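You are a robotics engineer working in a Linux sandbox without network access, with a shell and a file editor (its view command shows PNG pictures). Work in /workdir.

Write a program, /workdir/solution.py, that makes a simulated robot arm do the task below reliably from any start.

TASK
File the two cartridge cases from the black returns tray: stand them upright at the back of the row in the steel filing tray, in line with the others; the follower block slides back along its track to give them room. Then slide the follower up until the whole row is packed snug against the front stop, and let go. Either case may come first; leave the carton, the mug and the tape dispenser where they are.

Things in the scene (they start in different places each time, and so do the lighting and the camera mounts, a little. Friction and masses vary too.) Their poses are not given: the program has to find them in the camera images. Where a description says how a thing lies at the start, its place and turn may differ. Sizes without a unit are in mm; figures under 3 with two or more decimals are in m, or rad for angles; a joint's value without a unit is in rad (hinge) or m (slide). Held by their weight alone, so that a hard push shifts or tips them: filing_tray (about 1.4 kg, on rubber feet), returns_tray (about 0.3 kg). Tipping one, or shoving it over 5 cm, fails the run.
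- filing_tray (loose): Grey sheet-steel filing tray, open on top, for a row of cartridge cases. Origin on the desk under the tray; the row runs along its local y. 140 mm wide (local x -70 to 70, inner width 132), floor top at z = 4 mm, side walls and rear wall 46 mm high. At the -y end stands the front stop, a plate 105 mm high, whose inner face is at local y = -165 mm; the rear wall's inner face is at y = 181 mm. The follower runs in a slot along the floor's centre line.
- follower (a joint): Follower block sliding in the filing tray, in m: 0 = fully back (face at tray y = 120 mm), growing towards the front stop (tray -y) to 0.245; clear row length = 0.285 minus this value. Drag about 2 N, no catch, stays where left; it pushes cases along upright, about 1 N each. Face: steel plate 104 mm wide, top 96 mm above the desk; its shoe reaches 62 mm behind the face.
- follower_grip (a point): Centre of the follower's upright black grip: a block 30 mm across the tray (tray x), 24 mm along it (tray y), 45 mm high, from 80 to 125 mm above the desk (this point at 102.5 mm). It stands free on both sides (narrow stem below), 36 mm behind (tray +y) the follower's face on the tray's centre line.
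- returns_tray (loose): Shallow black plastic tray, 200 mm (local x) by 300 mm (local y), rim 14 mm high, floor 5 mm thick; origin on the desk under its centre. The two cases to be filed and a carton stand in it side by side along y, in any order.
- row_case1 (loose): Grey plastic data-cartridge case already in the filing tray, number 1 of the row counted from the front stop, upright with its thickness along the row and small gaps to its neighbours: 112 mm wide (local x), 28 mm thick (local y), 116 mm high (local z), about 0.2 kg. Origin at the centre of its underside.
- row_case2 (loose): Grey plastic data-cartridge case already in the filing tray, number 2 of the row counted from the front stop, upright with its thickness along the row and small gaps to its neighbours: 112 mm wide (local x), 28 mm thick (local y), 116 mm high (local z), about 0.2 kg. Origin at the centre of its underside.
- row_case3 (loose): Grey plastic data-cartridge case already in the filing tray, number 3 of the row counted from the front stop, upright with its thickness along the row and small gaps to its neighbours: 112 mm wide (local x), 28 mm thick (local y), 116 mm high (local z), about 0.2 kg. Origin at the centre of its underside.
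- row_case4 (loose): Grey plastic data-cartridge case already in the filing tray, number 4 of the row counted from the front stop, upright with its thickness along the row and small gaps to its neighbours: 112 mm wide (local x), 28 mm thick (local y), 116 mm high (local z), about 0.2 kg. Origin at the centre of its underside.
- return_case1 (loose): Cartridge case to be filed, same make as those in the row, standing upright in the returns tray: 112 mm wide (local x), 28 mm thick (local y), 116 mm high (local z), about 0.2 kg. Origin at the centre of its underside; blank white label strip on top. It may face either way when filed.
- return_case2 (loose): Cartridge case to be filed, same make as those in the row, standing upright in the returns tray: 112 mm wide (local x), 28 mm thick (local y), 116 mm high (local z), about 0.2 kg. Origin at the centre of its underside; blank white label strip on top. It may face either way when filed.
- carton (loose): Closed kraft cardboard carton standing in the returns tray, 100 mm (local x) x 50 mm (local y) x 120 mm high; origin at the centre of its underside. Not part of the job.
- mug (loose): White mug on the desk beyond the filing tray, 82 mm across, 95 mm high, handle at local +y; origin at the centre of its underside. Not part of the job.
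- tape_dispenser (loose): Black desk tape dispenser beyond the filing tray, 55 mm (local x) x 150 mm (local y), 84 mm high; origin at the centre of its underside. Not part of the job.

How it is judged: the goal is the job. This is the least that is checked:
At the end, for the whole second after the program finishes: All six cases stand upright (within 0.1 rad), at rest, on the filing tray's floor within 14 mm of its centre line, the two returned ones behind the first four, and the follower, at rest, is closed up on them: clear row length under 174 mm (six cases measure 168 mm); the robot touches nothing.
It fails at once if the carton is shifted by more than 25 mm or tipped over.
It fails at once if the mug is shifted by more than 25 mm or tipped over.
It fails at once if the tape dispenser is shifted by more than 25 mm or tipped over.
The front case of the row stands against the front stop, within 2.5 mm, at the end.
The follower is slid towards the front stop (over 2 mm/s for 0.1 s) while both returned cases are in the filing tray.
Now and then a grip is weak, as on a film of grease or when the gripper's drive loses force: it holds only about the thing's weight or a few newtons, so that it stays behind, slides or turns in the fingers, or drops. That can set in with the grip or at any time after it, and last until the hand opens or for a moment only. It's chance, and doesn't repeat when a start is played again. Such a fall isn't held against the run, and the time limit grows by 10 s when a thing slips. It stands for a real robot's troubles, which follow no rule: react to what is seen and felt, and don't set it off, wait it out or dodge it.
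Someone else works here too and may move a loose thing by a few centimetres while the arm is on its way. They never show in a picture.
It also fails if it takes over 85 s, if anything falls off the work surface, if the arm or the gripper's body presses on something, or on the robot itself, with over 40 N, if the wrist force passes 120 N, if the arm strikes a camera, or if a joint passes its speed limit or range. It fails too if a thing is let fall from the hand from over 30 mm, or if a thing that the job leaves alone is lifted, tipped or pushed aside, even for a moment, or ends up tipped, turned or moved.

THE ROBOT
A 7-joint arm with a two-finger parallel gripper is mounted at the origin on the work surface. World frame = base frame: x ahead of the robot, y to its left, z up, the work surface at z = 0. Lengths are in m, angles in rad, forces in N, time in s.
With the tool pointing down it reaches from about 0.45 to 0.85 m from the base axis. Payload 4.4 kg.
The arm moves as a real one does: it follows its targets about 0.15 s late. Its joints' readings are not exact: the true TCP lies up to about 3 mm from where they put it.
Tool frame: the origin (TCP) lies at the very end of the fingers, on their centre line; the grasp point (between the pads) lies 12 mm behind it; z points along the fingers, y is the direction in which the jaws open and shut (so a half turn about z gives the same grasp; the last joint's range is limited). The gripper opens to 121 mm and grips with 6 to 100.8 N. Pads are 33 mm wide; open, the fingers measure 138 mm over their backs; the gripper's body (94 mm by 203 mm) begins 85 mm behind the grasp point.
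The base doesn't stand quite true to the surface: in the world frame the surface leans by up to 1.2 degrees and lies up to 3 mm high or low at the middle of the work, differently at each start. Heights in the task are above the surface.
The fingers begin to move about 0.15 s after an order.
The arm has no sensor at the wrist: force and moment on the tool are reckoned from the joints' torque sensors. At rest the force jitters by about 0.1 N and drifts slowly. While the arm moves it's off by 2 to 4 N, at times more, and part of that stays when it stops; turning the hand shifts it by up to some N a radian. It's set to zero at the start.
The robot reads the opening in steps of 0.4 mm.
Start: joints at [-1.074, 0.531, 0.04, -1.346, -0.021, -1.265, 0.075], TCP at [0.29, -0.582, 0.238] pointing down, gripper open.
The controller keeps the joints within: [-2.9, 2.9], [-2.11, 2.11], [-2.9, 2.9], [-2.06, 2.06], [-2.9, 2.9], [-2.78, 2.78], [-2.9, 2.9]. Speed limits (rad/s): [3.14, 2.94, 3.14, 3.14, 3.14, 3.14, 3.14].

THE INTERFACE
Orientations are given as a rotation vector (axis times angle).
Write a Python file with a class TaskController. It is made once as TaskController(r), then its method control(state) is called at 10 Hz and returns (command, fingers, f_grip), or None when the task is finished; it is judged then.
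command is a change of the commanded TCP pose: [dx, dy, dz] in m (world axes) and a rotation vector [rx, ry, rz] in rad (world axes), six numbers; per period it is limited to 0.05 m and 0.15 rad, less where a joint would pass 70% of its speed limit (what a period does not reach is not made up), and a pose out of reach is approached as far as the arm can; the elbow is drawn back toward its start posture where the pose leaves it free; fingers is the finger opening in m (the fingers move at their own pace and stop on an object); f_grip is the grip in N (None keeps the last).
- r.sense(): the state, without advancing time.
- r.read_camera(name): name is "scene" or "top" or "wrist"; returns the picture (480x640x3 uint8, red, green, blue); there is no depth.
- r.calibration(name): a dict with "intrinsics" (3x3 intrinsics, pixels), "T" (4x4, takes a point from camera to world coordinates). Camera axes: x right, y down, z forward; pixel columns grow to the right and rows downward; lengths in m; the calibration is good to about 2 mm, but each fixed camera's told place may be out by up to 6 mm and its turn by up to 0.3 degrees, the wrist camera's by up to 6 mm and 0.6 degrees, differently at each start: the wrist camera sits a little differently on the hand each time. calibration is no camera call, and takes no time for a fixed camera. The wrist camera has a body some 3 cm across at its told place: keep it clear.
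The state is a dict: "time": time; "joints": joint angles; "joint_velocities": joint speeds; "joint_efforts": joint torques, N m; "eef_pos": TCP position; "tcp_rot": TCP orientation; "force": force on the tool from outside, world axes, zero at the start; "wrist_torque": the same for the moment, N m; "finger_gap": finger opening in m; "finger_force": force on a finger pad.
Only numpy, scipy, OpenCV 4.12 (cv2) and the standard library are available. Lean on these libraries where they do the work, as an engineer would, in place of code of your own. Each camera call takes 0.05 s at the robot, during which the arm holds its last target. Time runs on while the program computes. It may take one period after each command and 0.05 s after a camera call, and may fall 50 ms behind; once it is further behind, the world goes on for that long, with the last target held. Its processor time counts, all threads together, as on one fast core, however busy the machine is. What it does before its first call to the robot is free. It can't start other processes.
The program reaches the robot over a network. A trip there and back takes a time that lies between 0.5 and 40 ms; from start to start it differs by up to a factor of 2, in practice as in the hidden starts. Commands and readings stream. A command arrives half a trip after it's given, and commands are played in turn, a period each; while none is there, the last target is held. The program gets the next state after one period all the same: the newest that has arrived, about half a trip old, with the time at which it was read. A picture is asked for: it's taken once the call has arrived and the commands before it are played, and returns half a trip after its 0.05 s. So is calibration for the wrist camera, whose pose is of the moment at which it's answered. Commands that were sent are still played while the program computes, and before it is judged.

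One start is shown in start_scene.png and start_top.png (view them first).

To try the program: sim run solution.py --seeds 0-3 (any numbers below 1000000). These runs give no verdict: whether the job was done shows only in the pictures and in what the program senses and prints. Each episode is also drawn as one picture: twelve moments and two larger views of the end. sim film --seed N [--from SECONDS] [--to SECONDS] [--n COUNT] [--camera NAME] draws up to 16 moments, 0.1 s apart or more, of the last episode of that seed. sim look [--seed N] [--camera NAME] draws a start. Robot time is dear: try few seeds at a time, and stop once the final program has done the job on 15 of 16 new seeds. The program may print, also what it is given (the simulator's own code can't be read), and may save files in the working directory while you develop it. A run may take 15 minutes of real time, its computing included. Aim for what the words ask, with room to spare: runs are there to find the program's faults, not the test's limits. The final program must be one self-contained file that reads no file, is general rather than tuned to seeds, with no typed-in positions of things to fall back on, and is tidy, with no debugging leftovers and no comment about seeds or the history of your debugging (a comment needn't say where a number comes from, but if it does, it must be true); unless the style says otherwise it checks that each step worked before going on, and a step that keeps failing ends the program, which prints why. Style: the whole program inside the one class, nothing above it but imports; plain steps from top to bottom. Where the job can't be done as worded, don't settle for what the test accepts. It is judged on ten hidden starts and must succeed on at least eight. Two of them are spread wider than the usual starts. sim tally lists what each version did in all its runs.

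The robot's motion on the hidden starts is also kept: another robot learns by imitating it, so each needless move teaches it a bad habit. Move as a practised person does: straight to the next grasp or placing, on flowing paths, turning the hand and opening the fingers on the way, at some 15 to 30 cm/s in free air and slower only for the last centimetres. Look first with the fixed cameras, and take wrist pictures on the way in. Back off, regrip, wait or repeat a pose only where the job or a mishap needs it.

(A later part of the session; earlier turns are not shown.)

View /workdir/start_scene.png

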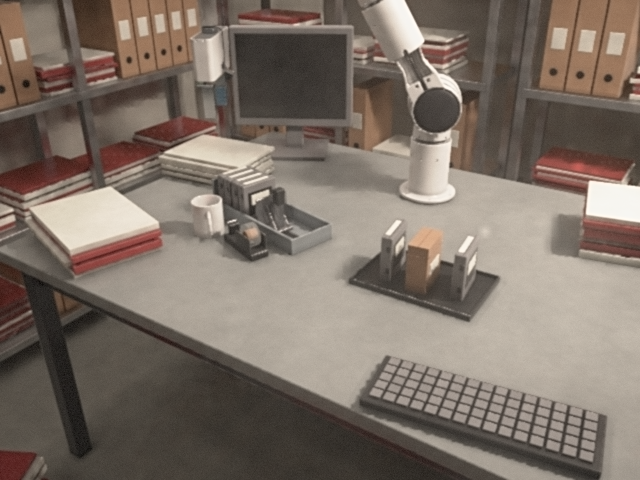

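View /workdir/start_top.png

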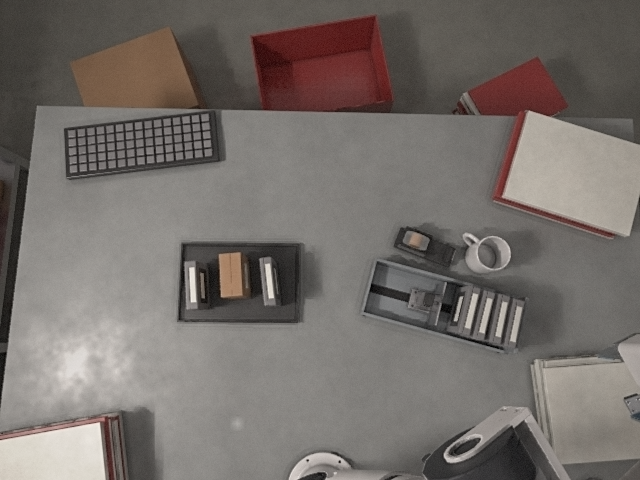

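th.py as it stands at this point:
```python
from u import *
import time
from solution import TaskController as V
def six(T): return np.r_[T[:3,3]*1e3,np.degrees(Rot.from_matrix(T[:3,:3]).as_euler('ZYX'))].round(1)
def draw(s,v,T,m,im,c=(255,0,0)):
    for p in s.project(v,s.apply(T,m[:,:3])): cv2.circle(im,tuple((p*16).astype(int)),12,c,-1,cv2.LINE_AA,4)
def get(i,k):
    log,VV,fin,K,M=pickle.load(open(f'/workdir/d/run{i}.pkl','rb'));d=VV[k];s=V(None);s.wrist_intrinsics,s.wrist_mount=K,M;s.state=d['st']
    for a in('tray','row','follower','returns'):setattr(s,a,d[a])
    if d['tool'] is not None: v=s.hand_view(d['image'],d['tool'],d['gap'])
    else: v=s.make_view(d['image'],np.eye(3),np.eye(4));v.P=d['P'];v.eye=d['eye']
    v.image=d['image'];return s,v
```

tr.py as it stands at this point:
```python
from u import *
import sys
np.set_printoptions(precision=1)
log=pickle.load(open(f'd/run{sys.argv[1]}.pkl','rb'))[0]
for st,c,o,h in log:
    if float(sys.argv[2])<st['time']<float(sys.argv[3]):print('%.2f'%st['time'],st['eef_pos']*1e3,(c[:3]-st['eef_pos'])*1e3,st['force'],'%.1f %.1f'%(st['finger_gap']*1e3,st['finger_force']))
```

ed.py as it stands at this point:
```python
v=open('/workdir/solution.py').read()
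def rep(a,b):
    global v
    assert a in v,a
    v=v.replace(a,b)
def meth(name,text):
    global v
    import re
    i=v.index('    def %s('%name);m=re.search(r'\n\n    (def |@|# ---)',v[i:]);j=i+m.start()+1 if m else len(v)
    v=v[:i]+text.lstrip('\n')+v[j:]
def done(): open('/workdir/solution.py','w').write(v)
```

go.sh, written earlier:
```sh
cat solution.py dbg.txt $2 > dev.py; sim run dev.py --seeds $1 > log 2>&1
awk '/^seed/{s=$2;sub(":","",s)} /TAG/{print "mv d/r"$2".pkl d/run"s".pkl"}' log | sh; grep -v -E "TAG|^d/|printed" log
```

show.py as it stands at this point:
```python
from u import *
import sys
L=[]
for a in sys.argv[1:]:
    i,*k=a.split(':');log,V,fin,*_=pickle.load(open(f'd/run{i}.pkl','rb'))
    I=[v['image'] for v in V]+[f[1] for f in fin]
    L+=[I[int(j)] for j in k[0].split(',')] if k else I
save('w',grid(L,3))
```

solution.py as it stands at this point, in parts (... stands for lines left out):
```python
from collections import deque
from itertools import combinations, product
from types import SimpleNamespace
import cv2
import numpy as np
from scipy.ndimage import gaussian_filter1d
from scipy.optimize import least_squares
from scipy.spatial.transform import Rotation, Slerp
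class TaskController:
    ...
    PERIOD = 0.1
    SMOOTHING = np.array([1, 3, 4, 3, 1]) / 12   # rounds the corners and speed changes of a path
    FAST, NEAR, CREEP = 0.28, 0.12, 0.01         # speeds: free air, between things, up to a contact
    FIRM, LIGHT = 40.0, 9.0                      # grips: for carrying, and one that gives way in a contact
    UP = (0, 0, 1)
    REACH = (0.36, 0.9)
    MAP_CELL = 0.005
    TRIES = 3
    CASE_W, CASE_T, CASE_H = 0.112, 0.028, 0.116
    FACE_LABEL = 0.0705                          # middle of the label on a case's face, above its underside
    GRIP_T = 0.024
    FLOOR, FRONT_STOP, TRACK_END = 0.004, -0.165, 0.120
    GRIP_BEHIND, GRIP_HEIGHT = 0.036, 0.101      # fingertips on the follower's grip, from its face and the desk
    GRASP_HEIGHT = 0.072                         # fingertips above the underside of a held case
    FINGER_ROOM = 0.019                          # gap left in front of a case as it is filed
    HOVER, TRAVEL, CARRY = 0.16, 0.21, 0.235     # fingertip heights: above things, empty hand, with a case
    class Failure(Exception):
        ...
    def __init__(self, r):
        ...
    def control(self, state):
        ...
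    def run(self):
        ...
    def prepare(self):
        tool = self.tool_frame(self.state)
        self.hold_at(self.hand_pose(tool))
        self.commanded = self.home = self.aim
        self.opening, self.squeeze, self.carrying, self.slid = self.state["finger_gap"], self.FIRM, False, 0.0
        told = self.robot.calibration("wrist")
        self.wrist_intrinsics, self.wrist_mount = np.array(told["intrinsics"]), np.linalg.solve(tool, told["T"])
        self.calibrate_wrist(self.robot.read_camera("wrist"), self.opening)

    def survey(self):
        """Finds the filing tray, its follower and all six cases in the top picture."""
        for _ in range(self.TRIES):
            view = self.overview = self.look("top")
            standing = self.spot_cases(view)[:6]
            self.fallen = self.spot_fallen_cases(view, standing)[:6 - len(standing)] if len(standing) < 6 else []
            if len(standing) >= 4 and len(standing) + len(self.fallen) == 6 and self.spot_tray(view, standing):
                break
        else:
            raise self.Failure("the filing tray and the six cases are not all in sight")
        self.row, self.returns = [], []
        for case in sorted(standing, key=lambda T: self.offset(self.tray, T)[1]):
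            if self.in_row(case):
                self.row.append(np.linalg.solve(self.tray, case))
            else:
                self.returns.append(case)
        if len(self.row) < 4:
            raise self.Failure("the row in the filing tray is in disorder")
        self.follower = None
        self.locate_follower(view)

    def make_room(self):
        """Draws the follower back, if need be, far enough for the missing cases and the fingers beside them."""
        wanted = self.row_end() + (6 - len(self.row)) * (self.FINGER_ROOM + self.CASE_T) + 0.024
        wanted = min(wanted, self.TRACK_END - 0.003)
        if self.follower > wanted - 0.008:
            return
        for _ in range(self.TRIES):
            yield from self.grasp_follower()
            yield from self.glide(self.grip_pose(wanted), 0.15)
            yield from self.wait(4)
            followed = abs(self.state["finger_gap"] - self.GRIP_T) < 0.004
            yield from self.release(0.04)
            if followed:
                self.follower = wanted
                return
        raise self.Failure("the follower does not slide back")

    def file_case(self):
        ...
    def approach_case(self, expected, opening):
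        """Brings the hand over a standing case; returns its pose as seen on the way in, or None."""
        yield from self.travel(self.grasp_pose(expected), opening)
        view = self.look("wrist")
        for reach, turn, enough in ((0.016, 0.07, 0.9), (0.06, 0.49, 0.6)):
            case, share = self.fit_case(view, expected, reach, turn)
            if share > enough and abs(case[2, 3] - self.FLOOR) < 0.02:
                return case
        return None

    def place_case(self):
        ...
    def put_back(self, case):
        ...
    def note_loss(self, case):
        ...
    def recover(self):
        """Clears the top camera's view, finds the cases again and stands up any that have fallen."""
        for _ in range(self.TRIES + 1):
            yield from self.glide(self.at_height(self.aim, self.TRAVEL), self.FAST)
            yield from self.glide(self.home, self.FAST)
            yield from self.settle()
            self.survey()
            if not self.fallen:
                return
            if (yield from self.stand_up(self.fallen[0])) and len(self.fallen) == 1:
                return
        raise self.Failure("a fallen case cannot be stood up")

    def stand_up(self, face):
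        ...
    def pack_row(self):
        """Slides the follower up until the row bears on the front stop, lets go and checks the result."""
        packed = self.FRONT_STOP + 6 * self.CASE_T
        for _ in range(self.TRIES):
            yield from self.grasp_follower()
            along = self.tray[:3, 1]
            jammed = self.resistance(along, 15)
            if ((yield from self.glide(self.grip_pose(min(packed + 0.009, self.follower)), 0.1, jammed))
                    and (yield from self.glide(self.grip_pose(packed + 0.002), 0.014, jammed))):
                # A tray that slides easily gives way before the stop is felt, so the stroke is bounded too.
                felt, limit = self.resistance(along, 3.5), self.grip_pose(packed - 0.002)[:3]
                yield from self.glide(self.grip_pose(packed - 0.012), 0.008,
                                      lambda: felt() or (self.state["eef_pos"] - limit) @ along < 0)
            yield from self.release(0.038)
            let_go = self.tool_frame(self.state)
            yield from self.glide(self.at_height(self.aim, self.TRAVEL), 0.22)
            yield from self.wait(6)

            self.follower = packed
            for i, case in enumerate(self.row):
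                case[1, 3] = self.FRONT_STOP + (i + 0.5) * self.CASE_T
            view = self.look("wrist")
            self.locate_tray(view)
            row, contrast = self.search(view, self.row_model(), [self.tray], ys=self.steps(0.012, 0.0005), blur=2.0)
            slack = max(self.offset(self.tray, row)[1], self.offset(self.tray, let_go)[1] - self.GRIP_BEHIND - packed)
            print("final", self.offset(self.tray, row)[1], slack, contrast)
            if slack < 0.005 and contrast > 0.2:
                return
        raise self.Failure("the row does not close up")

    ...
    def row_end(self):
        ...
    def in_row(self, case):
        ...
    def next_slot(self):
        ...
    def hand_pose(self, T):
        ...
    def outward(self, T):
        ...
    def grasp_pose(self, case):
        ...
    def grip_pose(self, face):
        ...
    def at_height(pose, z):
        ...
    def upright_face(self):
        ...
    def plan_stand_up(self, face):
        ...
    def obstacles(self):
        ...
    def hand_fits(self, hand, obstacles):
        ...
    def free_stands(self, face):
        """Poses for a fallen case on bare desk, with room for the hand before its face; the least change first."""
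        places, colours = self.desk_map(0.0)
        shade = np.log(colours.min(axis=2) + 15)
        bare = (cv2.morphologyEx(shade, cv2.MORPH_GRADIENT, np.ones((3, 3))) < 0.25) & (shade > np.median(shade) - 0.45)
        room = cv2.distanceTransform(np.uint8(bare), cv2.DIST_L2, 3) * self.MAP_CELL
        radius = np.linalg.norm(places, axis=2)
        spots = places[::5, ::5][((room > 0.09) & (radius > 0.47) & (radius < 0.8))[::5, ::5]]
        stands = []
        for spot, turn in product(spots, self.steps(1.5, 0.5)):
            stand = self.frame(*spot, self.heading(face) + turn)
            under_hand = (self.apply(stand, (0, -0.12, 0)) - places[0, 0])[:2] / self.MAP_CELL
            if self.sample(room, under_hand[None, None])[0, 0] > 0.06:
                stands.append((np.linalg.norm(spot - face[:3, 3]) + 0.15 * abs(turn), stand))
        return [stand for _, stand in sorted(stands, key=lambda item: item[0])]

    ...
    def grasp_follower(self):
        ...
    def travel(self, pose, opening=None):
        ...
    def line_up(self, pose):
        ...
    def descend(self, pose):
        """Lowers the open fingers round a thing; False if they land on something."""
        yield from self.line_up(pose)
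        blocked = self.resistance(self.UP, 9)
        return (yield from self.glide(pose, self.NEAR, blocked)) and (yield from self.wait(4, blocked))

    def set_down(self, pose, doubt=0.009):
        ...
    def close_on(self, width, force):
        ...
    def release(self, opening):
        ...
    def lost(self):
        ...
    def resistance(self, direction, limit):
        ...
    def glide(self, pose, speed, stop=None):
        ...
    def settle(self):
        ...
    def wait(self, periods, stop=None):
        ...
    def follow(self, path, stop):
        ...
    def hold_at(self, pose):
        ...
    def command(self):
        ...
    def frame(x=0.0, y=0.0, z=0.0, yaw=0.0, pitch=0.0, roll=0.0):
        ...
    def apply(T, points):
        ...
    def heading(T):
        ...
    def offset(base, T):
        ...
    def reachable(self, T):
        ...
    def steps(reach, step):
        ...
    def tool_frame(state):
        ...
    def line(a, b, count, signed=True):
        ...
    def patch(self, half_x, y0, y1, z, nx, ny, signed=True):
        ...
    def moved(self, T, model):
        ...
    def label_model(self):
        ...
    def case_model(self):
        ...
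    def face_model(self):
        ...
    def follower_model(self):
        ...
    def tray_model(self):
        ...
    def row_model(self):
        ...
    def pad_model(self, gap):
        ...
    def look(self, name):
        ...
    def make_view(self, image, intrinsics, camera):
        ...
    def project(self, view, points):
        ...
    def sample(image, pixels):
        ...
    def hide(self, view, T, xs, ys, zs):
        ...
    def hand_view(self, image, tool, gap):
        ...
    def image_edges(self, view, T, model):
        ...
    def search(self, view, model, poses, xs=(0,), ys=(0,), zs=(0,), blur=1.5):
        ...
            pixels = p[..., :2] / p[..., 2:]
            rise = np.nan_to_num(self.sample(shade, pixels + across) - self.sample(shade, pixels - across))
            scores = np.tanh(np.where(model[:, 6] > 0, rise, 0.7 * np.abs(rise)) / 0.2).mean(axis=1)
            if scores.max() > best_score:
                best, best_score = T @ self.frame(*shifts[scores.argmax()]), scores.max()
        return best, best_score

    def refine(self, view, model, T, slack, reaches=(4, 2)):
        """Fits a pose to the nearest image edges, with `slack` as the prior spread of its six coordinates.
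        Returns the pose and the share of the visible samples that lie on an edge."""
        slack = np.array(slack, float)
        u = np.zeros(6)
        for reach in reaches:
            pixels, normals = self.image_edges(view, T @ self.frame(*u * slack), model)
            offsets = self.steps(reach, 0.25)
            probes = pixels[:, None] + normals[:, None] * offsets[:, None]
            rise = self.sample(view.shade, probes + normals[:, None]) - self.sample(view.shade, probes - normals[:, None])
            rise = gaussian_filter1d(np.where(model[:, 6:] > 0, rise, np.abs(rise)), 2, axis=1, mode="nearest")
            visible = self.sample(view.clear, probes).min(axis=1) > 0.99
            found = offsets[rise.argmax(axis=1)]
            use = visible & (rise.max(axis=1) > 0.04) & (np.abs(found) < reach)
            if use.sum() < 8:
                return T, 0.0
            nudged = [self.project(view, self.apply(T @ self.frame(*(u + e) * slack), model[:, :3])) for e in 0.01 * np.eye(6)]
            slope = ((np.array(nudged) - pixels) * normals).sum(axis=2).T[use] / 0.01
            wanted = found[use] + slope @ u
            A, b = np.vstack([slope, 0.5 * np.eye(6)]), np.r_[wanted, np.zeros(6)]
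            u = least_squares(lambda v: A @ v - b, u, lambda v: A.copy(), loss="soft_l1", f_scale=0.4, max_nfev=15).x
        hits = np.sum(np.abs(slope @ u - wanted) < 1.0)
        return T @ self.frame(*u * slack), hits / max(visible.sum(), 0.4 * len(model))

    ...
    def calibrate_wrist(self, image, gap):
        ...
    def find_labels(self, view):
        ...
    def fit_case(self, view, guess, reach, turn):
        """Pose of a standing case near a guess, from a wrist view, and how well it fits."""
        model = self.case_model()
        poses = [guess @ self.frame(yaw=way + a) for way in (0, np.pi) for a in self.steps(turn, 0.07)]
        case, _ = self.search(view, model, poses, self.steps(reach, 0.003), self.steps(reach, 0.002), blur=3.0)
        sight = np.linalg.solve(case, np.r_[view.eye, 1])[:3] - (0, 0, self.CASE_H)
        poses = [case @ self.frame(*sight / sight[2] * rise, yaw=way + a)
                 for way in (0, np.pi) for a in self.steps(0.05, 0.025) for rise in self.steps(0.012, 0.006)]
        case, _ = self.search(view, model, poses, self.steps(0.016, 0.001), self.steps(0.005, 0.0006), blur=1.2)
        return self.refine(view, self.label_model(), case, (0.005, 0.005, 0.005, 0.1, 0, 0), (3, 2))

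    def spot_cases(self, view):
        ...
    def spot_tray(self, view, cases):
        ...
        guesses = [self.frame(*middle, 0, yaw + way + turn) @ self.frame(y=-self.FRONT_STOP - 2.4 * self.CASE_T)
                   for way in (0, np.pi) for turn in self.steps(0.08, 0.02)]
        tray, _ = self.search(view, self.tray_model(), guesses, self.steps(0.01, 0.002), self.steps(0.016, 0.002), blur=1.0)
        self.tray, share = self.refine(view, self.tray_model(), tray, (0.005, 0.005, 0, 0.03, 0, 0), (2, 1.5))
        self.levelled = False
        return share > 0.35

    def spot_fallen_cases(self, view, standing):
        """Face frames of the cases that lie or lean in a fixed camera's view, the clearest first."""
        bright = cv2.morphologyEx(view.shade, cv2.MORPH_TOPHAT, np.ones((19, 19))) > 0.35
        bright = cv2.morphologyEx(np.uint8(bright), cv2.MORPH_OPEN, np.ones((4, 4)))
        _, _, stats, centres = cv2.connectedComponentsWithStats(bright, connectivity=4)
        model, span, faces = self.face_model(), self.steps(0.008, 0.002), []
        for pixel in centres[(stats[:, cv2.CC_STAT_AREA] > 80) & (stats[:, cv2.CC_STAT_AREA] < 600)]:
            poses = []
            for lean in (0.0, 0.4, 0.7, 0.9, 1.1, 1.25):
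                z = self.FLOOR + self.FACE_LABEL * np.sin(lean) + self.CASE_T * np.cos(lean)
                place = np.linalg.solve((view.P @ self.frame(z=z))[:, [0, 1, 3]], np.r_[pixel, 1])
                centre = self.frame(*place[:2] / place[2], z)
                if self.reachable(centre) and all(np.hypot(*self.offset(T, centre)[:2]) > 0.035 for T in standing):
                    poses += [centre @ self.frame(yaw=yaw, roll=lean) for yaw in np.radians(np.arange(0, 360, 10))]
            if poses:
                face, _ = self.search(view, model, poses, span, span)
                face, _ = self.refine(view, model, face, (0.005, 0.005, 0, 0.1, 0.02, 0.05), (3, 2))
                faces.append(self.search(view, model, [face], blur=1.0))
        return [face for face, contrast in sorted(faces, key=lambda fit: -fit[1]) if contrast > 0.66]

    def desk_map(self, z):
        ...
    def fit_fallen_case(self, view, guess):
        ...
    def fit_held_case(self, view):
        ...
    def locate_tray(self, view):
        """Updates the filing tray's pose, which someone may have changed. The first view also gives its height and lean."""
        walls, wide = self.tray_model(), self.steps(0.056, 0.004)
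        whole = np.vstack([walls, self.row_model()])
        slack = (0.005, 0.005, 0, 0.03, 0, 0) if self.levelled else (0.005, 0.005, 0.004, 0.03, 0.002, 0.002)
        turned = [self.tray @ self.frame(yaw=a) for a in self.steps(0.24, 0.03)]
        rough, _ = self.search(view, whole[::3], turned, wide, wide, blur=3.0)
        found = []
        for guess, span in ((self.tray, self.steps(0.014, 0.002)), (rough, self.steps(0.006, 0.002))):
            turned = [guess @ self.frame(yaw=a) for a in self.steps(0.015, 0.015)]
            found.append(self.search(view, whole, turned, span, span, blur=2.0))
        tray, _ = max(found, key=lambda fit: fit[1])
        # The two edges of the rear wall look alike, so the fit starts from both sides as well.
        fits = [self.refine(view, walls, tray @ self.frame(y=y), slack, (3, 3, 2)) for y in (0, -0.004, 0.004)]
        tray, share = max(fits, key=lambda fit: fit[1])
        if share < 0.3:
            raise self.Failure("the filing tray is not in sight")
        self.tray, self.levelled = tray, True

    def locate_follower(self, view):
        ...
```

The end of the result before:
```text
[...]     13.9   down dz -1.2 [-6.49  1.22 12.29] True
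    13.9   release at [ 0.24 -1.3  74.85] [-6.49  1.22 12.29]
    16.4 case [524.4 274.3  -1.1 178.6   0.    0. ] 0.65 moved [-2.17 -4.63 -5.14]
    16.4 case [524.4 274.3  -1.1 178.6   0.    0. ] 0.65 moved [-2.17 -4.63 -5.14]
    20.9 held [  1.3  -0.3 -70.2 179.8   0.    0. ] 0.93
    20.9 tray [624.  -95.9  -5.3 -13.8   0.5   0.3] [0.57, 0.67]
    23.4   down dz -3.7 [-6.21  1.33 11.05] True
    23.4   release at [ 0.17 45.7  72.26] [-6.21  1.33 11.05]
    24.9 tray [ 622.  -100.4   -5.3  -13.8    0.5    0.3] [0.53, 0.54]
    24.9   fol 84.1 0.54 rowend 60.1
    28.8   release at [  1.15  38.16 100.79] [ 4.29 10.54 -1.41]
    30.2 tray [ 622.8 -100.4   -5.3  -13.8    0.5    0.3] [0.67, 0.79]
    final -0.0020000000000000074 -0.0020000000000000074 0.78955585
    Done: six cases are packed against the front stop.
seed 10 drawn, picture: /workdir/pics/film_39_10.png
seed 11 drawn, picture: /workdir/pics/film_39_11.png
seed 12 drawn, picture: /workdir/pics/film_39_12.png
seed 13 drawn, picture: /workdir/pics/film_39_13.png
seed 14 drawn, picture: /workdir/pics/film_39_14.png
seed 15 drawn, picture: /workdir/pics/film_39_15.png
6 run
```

```bash
cd /workdir; cat > t8.py <<'E'
from th import *
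L=[]
for i,k in((10,2),(11,2),(15,4)):
    s,v=get(i,k);G=min(s.returns,key=lambda T:np.linalg.norm(s.offset(T,v.tool)));T,sh=s.fit_case(v,G,.016,.07);o=v.image.copy();L.append(o)
for i in (0,1,2,3,4,5,10,11,12,13,14,15):
  for k in(2,4):
    s,v=get(i,k);G=min(s.returns,key=lambda T:np.linalg.norm(s.offset(T,v.tool)));T,sh=s.fit_case(v,G,.016,.07)
    print(i,k,round(sh,2),round(float(s.search(v,s.case_model(),[T],blur=1.2)[1]),2),end=' | ')
L+=[get(i,-1)[1].image for i in range(10,16)];save('w',grid(L,3))
E
python3 t8.py; python3 tr.py 11 12.9 14.3
```

View /workdir/pics/w.png

```text
0 2 1.0 0.7 | 0 4 0.76 0.74 | 1 2 1.0 0.7 | 1 4 1.0 0.69 | 2 2 1.0 0.71 | 2 4 1.0 0.73 | 3 2 1.0 0.73 | 3 4 1.0 0.78 | 4 2 1.0 0.67 | 4 4 1.0 0.67 | 5 2 1.0 0.74 | 5 4 1.0 0.76 | 10 2 0.68 0.71 | 10 4 1.0 0.6 | 11 2 0.65 0.58 | 11 4 1.0 0.69 | 12 2 1.0 0.74 | 12 4 1.0 0.8 | 13 2 1.0 0.71 | 13 4 1.0 0.65 | 14 2 1.0 0.73 | 14 4 1.0 0.69 | 15 2 0.94 0.69 | 15 4 0.65 0.62 | 12.92 [ 504.4 -149.1  167.3] [ -0.2   0.3 -41.7] [ 0.8  0.9 -0.8] 27.8 9.0
13.02 [ 504.3 -149.1  152. ] [ -0.1   0.3 -41.8] [2.  0.8 0.2] 27.8 9.0
13.12 [ 504.2 -149.   136.8] [ -0.    0.3 -40.7] [2.1 1.9 0.4] 27.8 9.0
13.22 [ 504.2 -149.1  121.5] [ -0.1   0.3 -36.1] [1.3 0.5 0.3] 27.8 9.0
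13.32 [ 504.1 -149.   106.6] [  0.1   0.3 -27.4] [ 1.1  0.4 -0.4] 27.8 9.0
13.42 [ 503.8 -149.    93.7] [  0.4   0.2 -17.2] [ 1.6  0.4 -1.1] 27.8 9.0
13.52 [ 503.7 -149.    84.5] [ 0.5  0.2 -9.6] [ 1.8  0.1 -0.5] 27.8 9.0
13.62 [ 503.9 -149.1   79.5] [ 0.3  0.3 -6.1] [ 0.7 -0.1 -0.6] 27.8 9.0
13.72 [ 504.3 -149.2   77.2] [-0.1  0.4 -5.3] [ 1.3 -0.4 -0.5] 27.8 9.0
13.82 [ 504.5 -149.2   75.7] [0. 0. 0.] [-0.5  0.3  3.9] 27.8 9.0
13.92 [ 504.5 -149.3   75.1] [0.  0.1 0.7] [-2.7  2.7 19.5] 27.8 9.0
14.02 [ 504.5 -149.3   75.1] [-0.   0.1  0.6] [0.8 0.2 0.7] 28.6 0.0
14.12 [ 504.5 -149.3   75.5] [0.  0.1 2. ] [1.1 0.  0.6] 36.5 0.0
14.22 [ 504.4 -149.4   75.9] [0.2 0.1 8.6] [1.  0.1 0.3] 37.6 0.0
```

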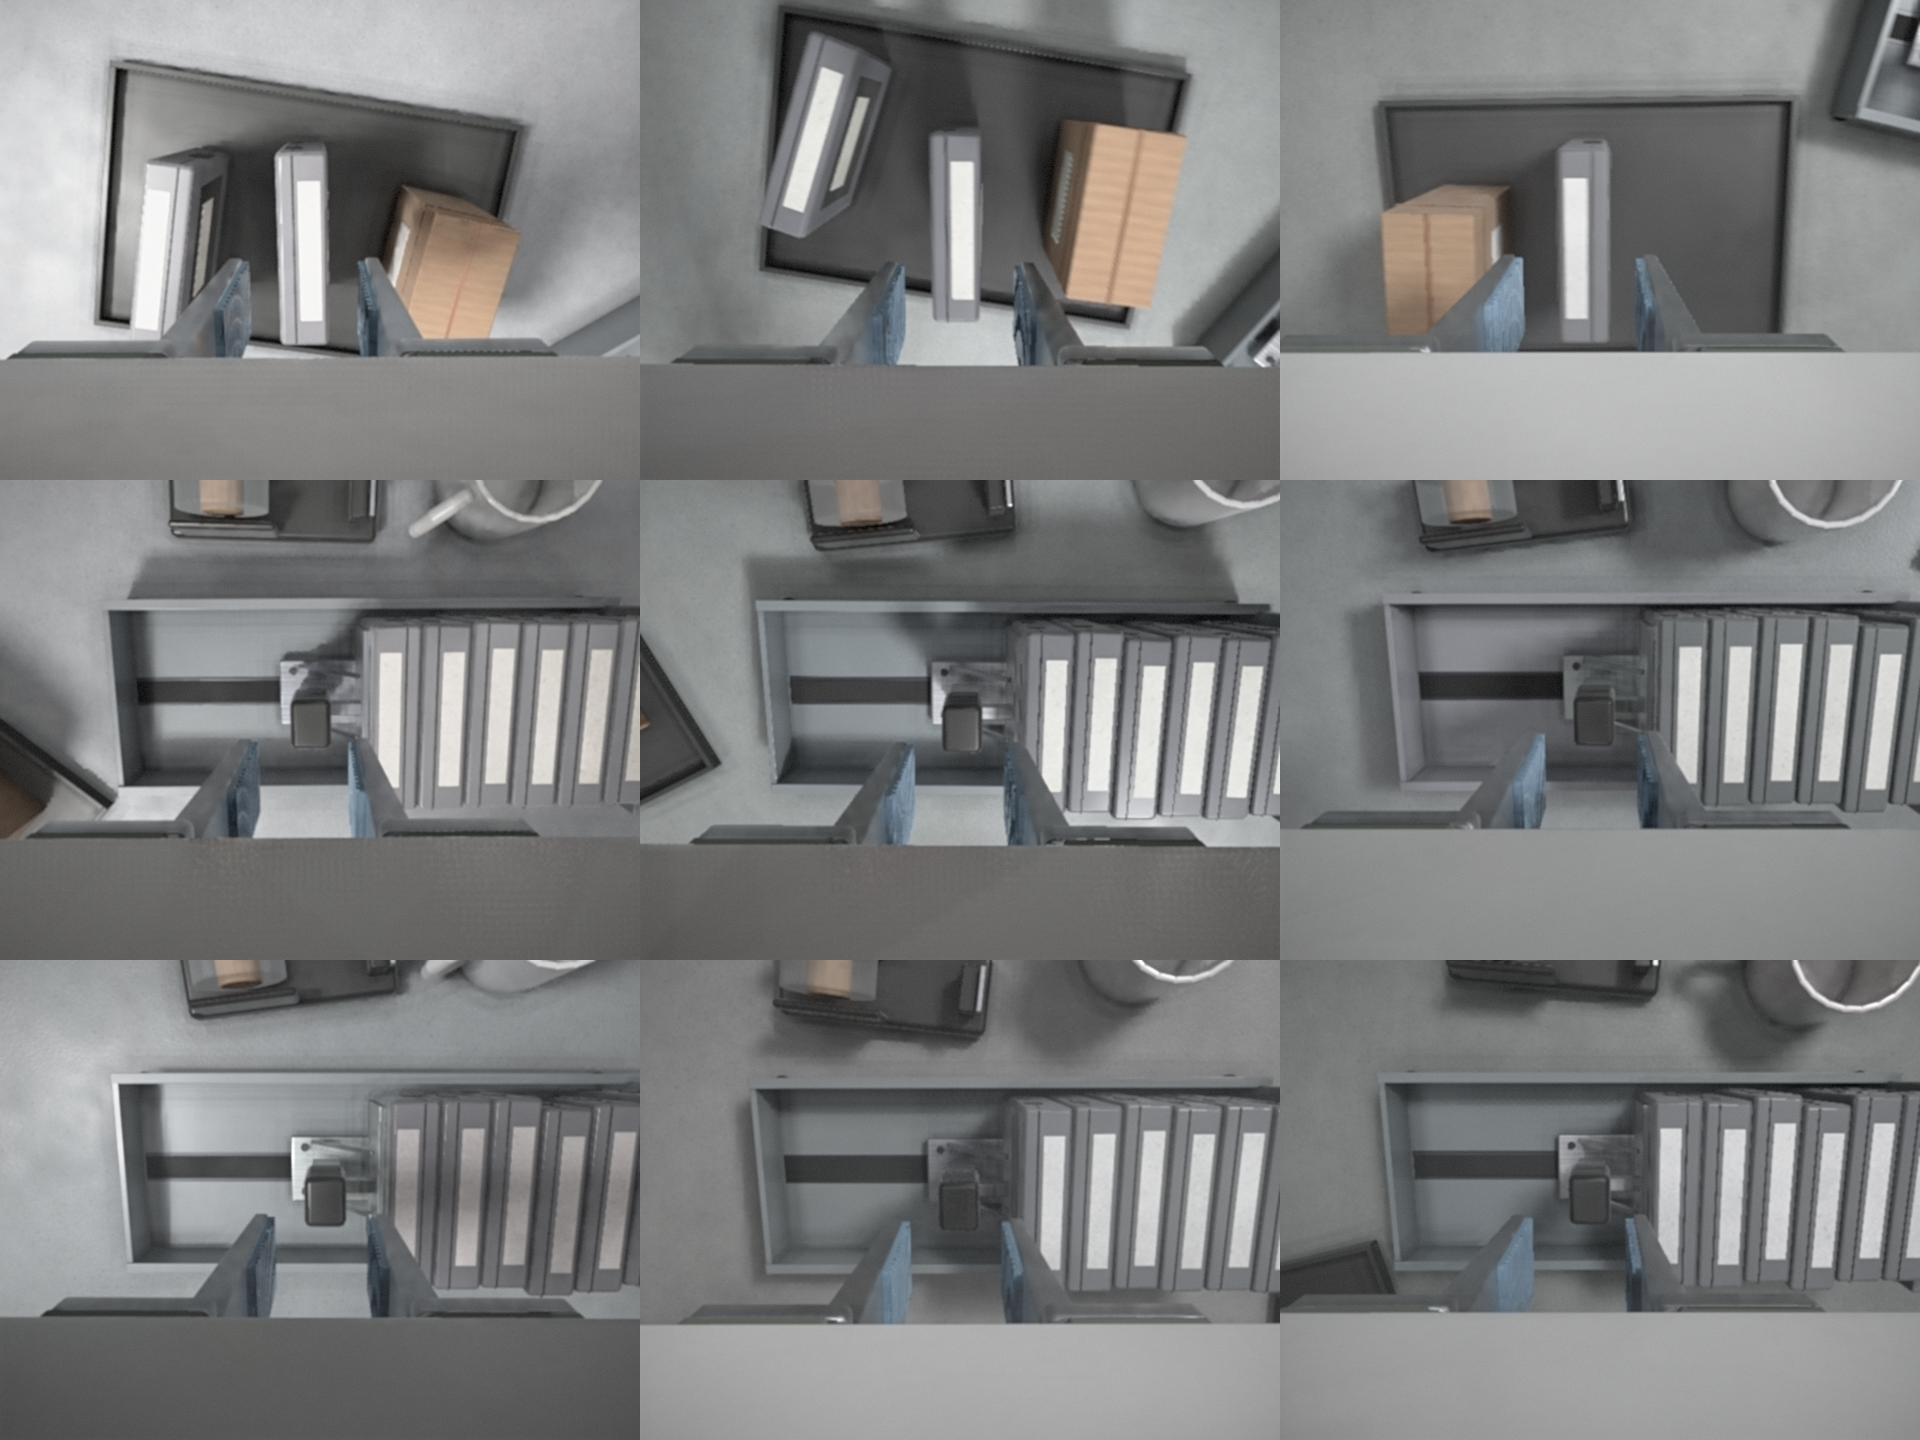

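```bash
cd /workdir; cp solution.py v2.py; python3 - <<'E'
from ed import *
rep("""        return self.refine(view, self.label_model(), case, (0.005, 0.005, 0.005, 0.1, 0, 0), (3, 2))
""","""        case, share = self.refine(view, self.label_model(), case, (0.005, 0.005, 0.005, 0.1, 0, 0), (3, 3), tolerance=2.0)
        _, contrast = self.search(view, model, [case], blur=1.2)
        return case, min(share, contrast / 0.6)
""")
rep("reaches=(4, 2)):","reaches=(4, 2), tolerance=1.0):");rep("wanted) < 1.0)","wanted) < tolerance)")
rep("""            case, share = self.fit_case(view, expected, reach, turn)
            if share > enough""","""            case, quality = self.fit_case(view, expected, reach, turn)
            if quality > enough""");rep("(0.06, 0.49, 0.6)","(0.06, 0.49, 0.55)")
rep("""        tray, share = max(fits, key=lambda fit: fit[1])
""","""        tray, share = max(fits, key=lambda fit: fit[1] + 0.12 * (self.levelled and abs(self.offset(self.tray, fit[0])[1]) < 0.003))
""")
rep("""            standing = self.spot_cases(view)[:6]
            self.fallen = self.spot_fallen_cases(view, standing)[:6 - len(standing)] if len(standing) < 6 else []
""","""            standing, self.fallen = self.spot_cases(view)[:6], []
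            if self.mishap:
                standing, self.fallen = self.sort_out(view, standing, self.spot_faces(view))
""")
rep("def spot_fallen_cases(self, view, standing)","def spot_faces(self, view)")
rep(" and all(np.hypot(*self.offset(T, centre)[:2]) > 0.035 for T in standing):",":")
rep("""Face frames of the cases that lie or lean in a fixed camera's view, the clearest first.""","""Frames and contrasts of the upturned case faces in a fixed camera's view, the clearest first.""")
rep("""        return [face for face, contrast in sorted(faces, key=lambda fit: -fit[1]) if contrast > 0.66]
""",'''        return sorted((fit for fit in faces if fit[1] > 0.66), key=lambda fit: -fit[1])

    def sort_out(self, view, standing, faces):
        """Splits what was spotted into standing and fallen cases: one that leans shows both its top and its face."""
        fallen, span = [], self.steps(0.006, 0.001)
        for face, contrast in faces:
            top = face @ self.frame(0, self.CASE_H - self.FACE_LABEL, -self.CASE_T / 2)
            twin = next((T for T in standing if np.hypot(*self.offset(T, top)[:2]) < 0.02), None)
            if twin is not None:
                upright = [twin @ self.frame(yaw=way) @ self.upright_face() for way in (0, np.pi)]
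                if contrast < max(0.72, self.search(view, self.face_model(), upright, span, span, span, blur=1.0)[1] + 0.1):
                    continue
                if face[2, 1] > 0.5:
                    standing = [T for T in standing if T is not twin]
            if len(standing) + len(fallen) < 6:
                fallen.append(face)
        return standing, fallen
''')
rep("        self.commanded = self.home = self.aim\n","        self.commanded = self.home = self.aim\n        self.mishap = False\n")
rep("""any that have fallen.\"\"\"
""","""any that have fallen.\"\"\"
        self.mishap = True
""")
rep("""        return (yield from self.glide(pose, self.NEAR, blocked)) and""","""        if self.mishap:
            yield from self.glide(self.at_height(pose, 0.135), self.NEAR)
        return (yield from self.glide(pose, 0.035 if self.mishap else self.NEAR, blocked)) and""")
rep("""            if not self.fallen:
                return
            if (yield from self.stand_up(self.fallen[0])) and len(self.fallen) == 1:
                return
""","""            while self.fallen and (yield from self.stand_up(self.fallen[0])):
                self.fallen.pop(0)
            if not self.fallen:
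                return
""")
rep("range(self.TRIES + 1)","range(self.TRIES)")
rep("""        stands = []
""","""        spots = [spot for spot in spots if all(np.linalg.norm(spot - T[:3, 3]) > 0.16 for T in self.returns)]
        stands = []
""")
rep("""            print("final", self.offset(self.tray, row)[1], slack, contrast)
""","")
done()
E
cat > t9.py <<'E'
from th import *
rng=np.random.default_rng(1);n=bad=0
for i in (0,1,2,3,4,5,10,11,12,13,14,15):
  for k in(2,4):
    s,v=get(i,k);G=min(s.returns,key=lambda T:np.linalg.norm(s.offset(T,v.tool)));T,sh=s.fit_case(v,G,.016,.07);print(round(float(sh),2),end=' ')
    for j in range(6):
        g=G@s.frame(*rng.uniform(-.04,.04,2),0,rng.uniform(-.3,.3)*(j%2));n+=1
        for r,t,e in((0.016, 0.07, 0.9), (0.06, 0.49, 0.55)):
            U,q=s.fit_case(v,g,r,t)
            if q>e:break
        if np.abs(U-T)[:3,3].max()>.003:print('\nDIFF',i,k,r,q,s.offset(T,U)*1e3,[np.linalg.norm(s.offset(R,U)).round(3) for R in s.returns])
print(n)
L=[]
for i in (0,1,2,3,4,5,10,11,12,13,14,15):
    _,VV,fin,*_=pickle.load(open(f'd/run{i}.pkl','rb'));a=load(i)[0]['scene'][0].copy();a[...,0]=fin[0][1][...,1];L.append(a[110:360,100:580])
save('w',grid(L,4))
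E
OPENBLAS_NUM_THREADS=1 python3 t9.py; dr(){ (cat drop.txt; echo DELAY=$2) > x.txt; sh go.sh $1 x.txt; }; dr 6 0.6
```

View /workdir/pics/w.png

```text
1.0 1.0 1.0 1.0 1.0 1.0 1.0 1.0 1.0 1.0 1.0 1.0 0.65 0.91 1.0 1.0 1.0 1.0 1.0 1.0 1.0 1.0 1.0 0.65 144
seed 6: ran (67.38 s, 4.39 s of it while the program computed)
  peaks (forces smoothed over 0.04 s; joint_speed as a share of its limit): {'wrist_N': 18.02, 'joint_speed': 0.29}
    0.0   fol 37.2 0.63 rowend -32.8
    2.8 tray [ 427.  -153.8    3.1   -4.4    0.8    0. ] [0.71, 0.7]
    2.8   fol 36.7 0.66 rowend -32.8
    5.0   release at [ -0.93 116.99 101.51] [-12.22  -3.25   5.73]
    6.8 case [509.5 161.6   3.4  15.4   0.    0. ] 1.0 moved [ 0.55  0.31 -0.62]
    9.4 WEAK 0.0 0.028616 [509.72 161.94 161.54]
    9.8   release at [ 52.68 305.08 225.96] [-4.78  0.48  0.58]
    10.8 case [512.5 145.1  15.6  15.8   0.    0. ] 0.42 moved [  3.02 -16.46  12.18]
    10.8 case [ 517.8  135.6   23.2 -170.1    0.     0. ] 0.45 moved [  8.33 -26.    19.82]
    15.0   fol 84.6 0.59 rowend -33.4
    33.5   down dz 2.7 [-6.19 -4.91  1.98] True
    33.5   release at [219.35 469.19  71.23] [-6.19 -4.91  1.98]
    41.4   release at [ 12.63 457.76 135.57] [-1.96 -7.84  4.54]
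    47.9   fol 84.7 0.58 rowend -33.3
    59.5   fol 84.8 0.58 rowend -33.2
    Stopped: a fallen case cannot be stood up
seed 6 drawn, picture: /workdir/pics/film_40_6.png
1 run
```

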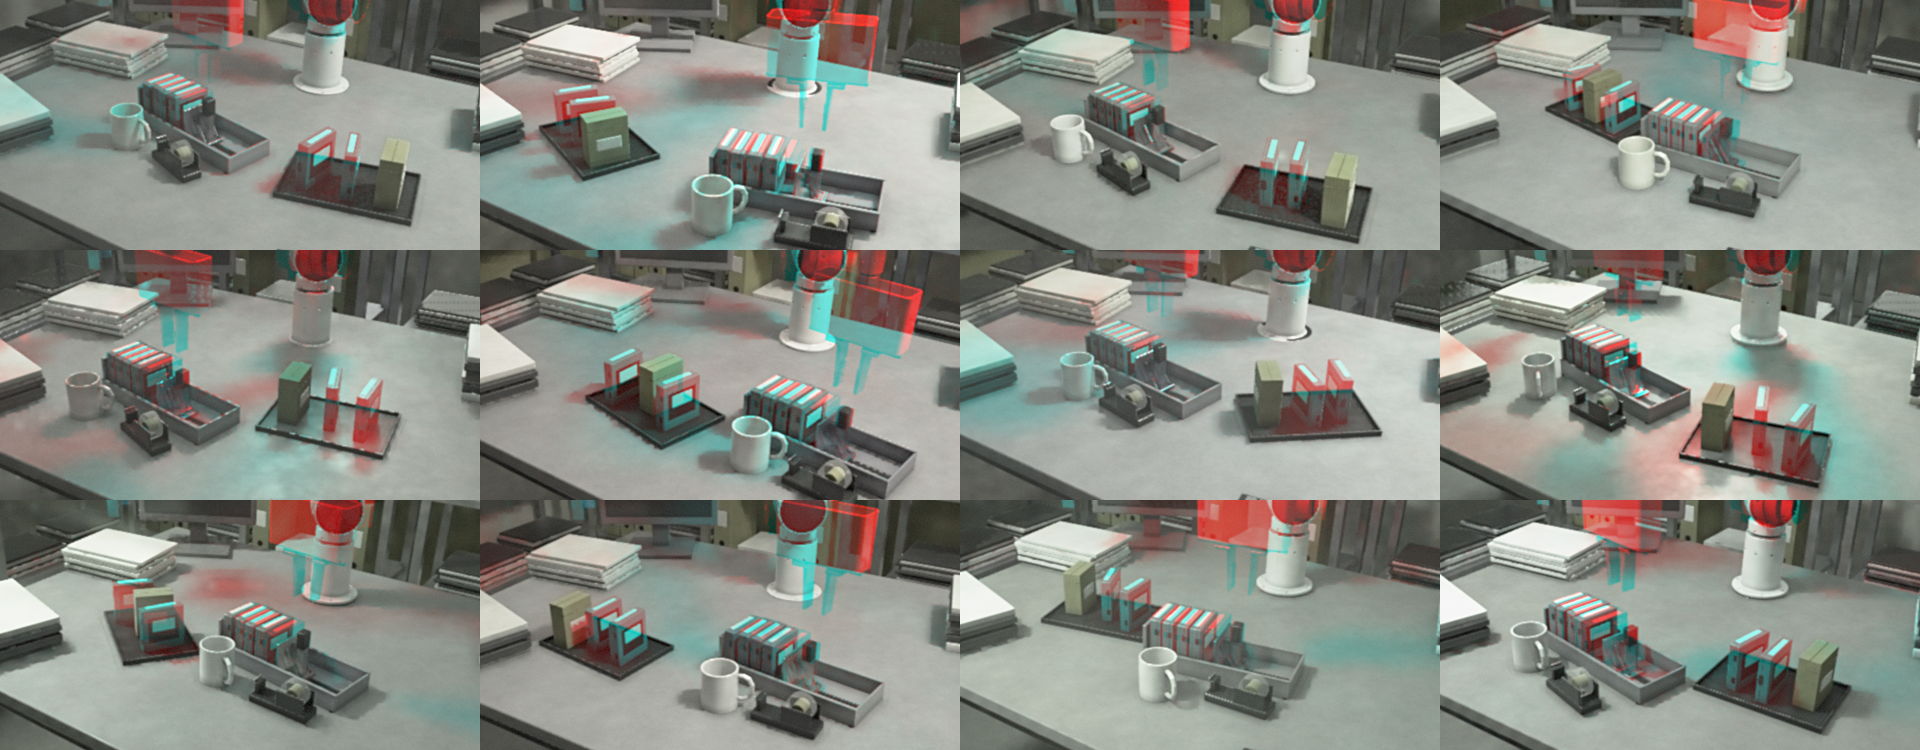

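```bash
cd /workdir; cat > t10.py <<'E'
from th import *
VV=pickle.load(open('d/run6.pkl','rb'))[1];print([(k,v['n'],round(v['t'])) for k,v in enumerate(VV)])
L=[]
for kt,kw,j in((4,5,0),(4,6,1),(7,8,0)):
    s,v=get(6,kt);s.look=lambda n:v;s.mishap=True;s.survey();s.fallen=s.fallen[j:];F=s.fallen[0];g,st=s.plan_stand_up(F)
    _,w=get(6,kw);G,sh=s.fit_fallen_case(w,F);print(six(F),six(G),sh,six(g),six(F@g))
    o=w.image.copy();draw(s,w,F,s.face_model(),o,(0,255,0));draw(s,w,G,s.face_model(),o);L.append(o)
save('w',grid(L,3))
E
python3 t10.py; python3 tr.py 6 39.2 41.5
```

View /workdir/pics/w.png

```text
[(0, 'top', 0), (1, 'wrist', 3), (2, 'wrist', 7), (3, 'wrist', 11), (4, 'top', 15), (5, 'wrist', 21), (6, 'wrist', 38), (7, 'top', 48), (8, 'wrist', 54), (9, 'top', 59), (10, 'wrist', 66)]
[475.5 182.2  32.   16.6   0.4   0.4] [478.  180.7  35.2  15.6   0.6   0.7] 0.9358974358974359 [  0.   -2.  -14.   90.   23.3   0. ] [476.  180.3  18.  106.8  22.9   0.4]
[472.3 271.6  81.2  18.9   1.3  66.3] [475.6 270.2  81.8  17.6   0.8  65.9] 0.8205128205128205 [  0.   14.  -14.   90.   83.4   0. ] [466.5 289.1  88.4 109.3  17.2   1.3]
[472.3 269.2  81.7  19.    1.2  68.6] [476.9 262.7  70.7  18.2  -0.3  61.8] 0.46153846153846156 [  0.  14. -14.  90.  90.   0.] [466.5 286.4  89.7 109.4  21.4   1.2]
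39.27 [458.8 330.5 232.8] [-0.1 -0.4 -5.4] [-5.9 -7.7  1. ] 121.1 0.0
39.38 [458.4 330.4 232.3] [  0.8  -2.4 -11.9] [-6.1 -8.   1.2] 121.1 0.0
39.48 [459.1 330.8 230.7] [  0.9  -5.8 -20. ] [-6.2 -7.2  2.6] 121.1 0.0
39.58 [459.4 329.6 225.7] [  1.5  -7.8 -25.7] [-6.8 -7.7  3.1] 121.1 0.0
39.67 [459.8 327.1 217.7] [  2.   -8.6 -28.2] [-6.8 -8.3  3. ] 121.1 0.0
39.77 [460.5 323.9 207.7] [  2.2  -8.6 -28.8] [-6.1 -7.9  2.6] 121.1 0.0
39.88 [461.2 320.6 197.2] [  2.3  -8.5 -28.8] [-4.6 -8.2  2.1] 121.1 0.0
39.98 [462.  317.5 186.5] [  2.4  -8.6 -28.8] [-4.8 -7.5  2.2] 121.1 0.0
40.08 [462.8 314.4 176. ] [  2.5  -8.6 -28.2] [-4.8 -7.8  2.6] 121.1 0.0
40.17 [463.4 311.5 165.4] [  2.5  -8.1 -25.6] [-5.  -7.3  2.7] 121.1 0.0
40.27 [464.  308.6 155.1] [  2.4  -6.8 -20.6] [-5.2 -6.2  3. ] 121.1 0.0
40.38 [464.8 305.7 146. ] [  1.8  -5.  -14.9] [-5.7 -6.9  1.8] 121.1 0.0
40.48 [465.5 303.3 138.9] [  1.3  -3.4 -10.6] [-6.1 -6.6  2. ] 121.1 0.0
40.58 [467.  301.6 134.8] [0. 0. 0.] [-6.8 -6.5 16. ] 121.1 7.0
40.67 [469.8 300.2 133.6] [-2.8  1.4  1.3] [-6.2 -6.9 21.3] 121.1 9.8
40.77 [470.  299.5 133.9] [-2.9  2.1  1. ] [-6.2 -7.  11.5] 121.1 5.3
40.88 [468.6 300.3 134.7] [-1.6  1.3  0.2] [-6.7 -6.2  7.3] 121.1 3.4
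40.98 [468.2 300.6 135. ] [-1.2  0.9 -0.2] [-6.3 -6.5  5.5] 120.3 2.7
41.08 [468.7 300.8 135.5] [-1.7  0.7 -0.7] [-2.5 -6.6  2.6] 108.2 1.5
41.17 [468.6 300.7 135.7] [-1.6  0.9 -0.8] [-2.5 -7.1  2.7] 97.6 1.5
41.27 [468.4 300.8 135.7] [-1.4  0.7 -0.8] [-2.  -7.5  3.6] 96.4 1.8
41.38 [467.9 301.  135.6] [-0.9  0.6 -0.7] [-2.  -7.8  4.5] 96.0 2.3
41.48 [467.7 301.1 135.6] [-0.7  0.5 -0.8] [-1.9 -8.1  5.1] 96.0 2.5
<sys>:0: UserWarning: Gimbal lock detected. Setting third angle to zero since it is not possible to uniquely determine all angles.
```

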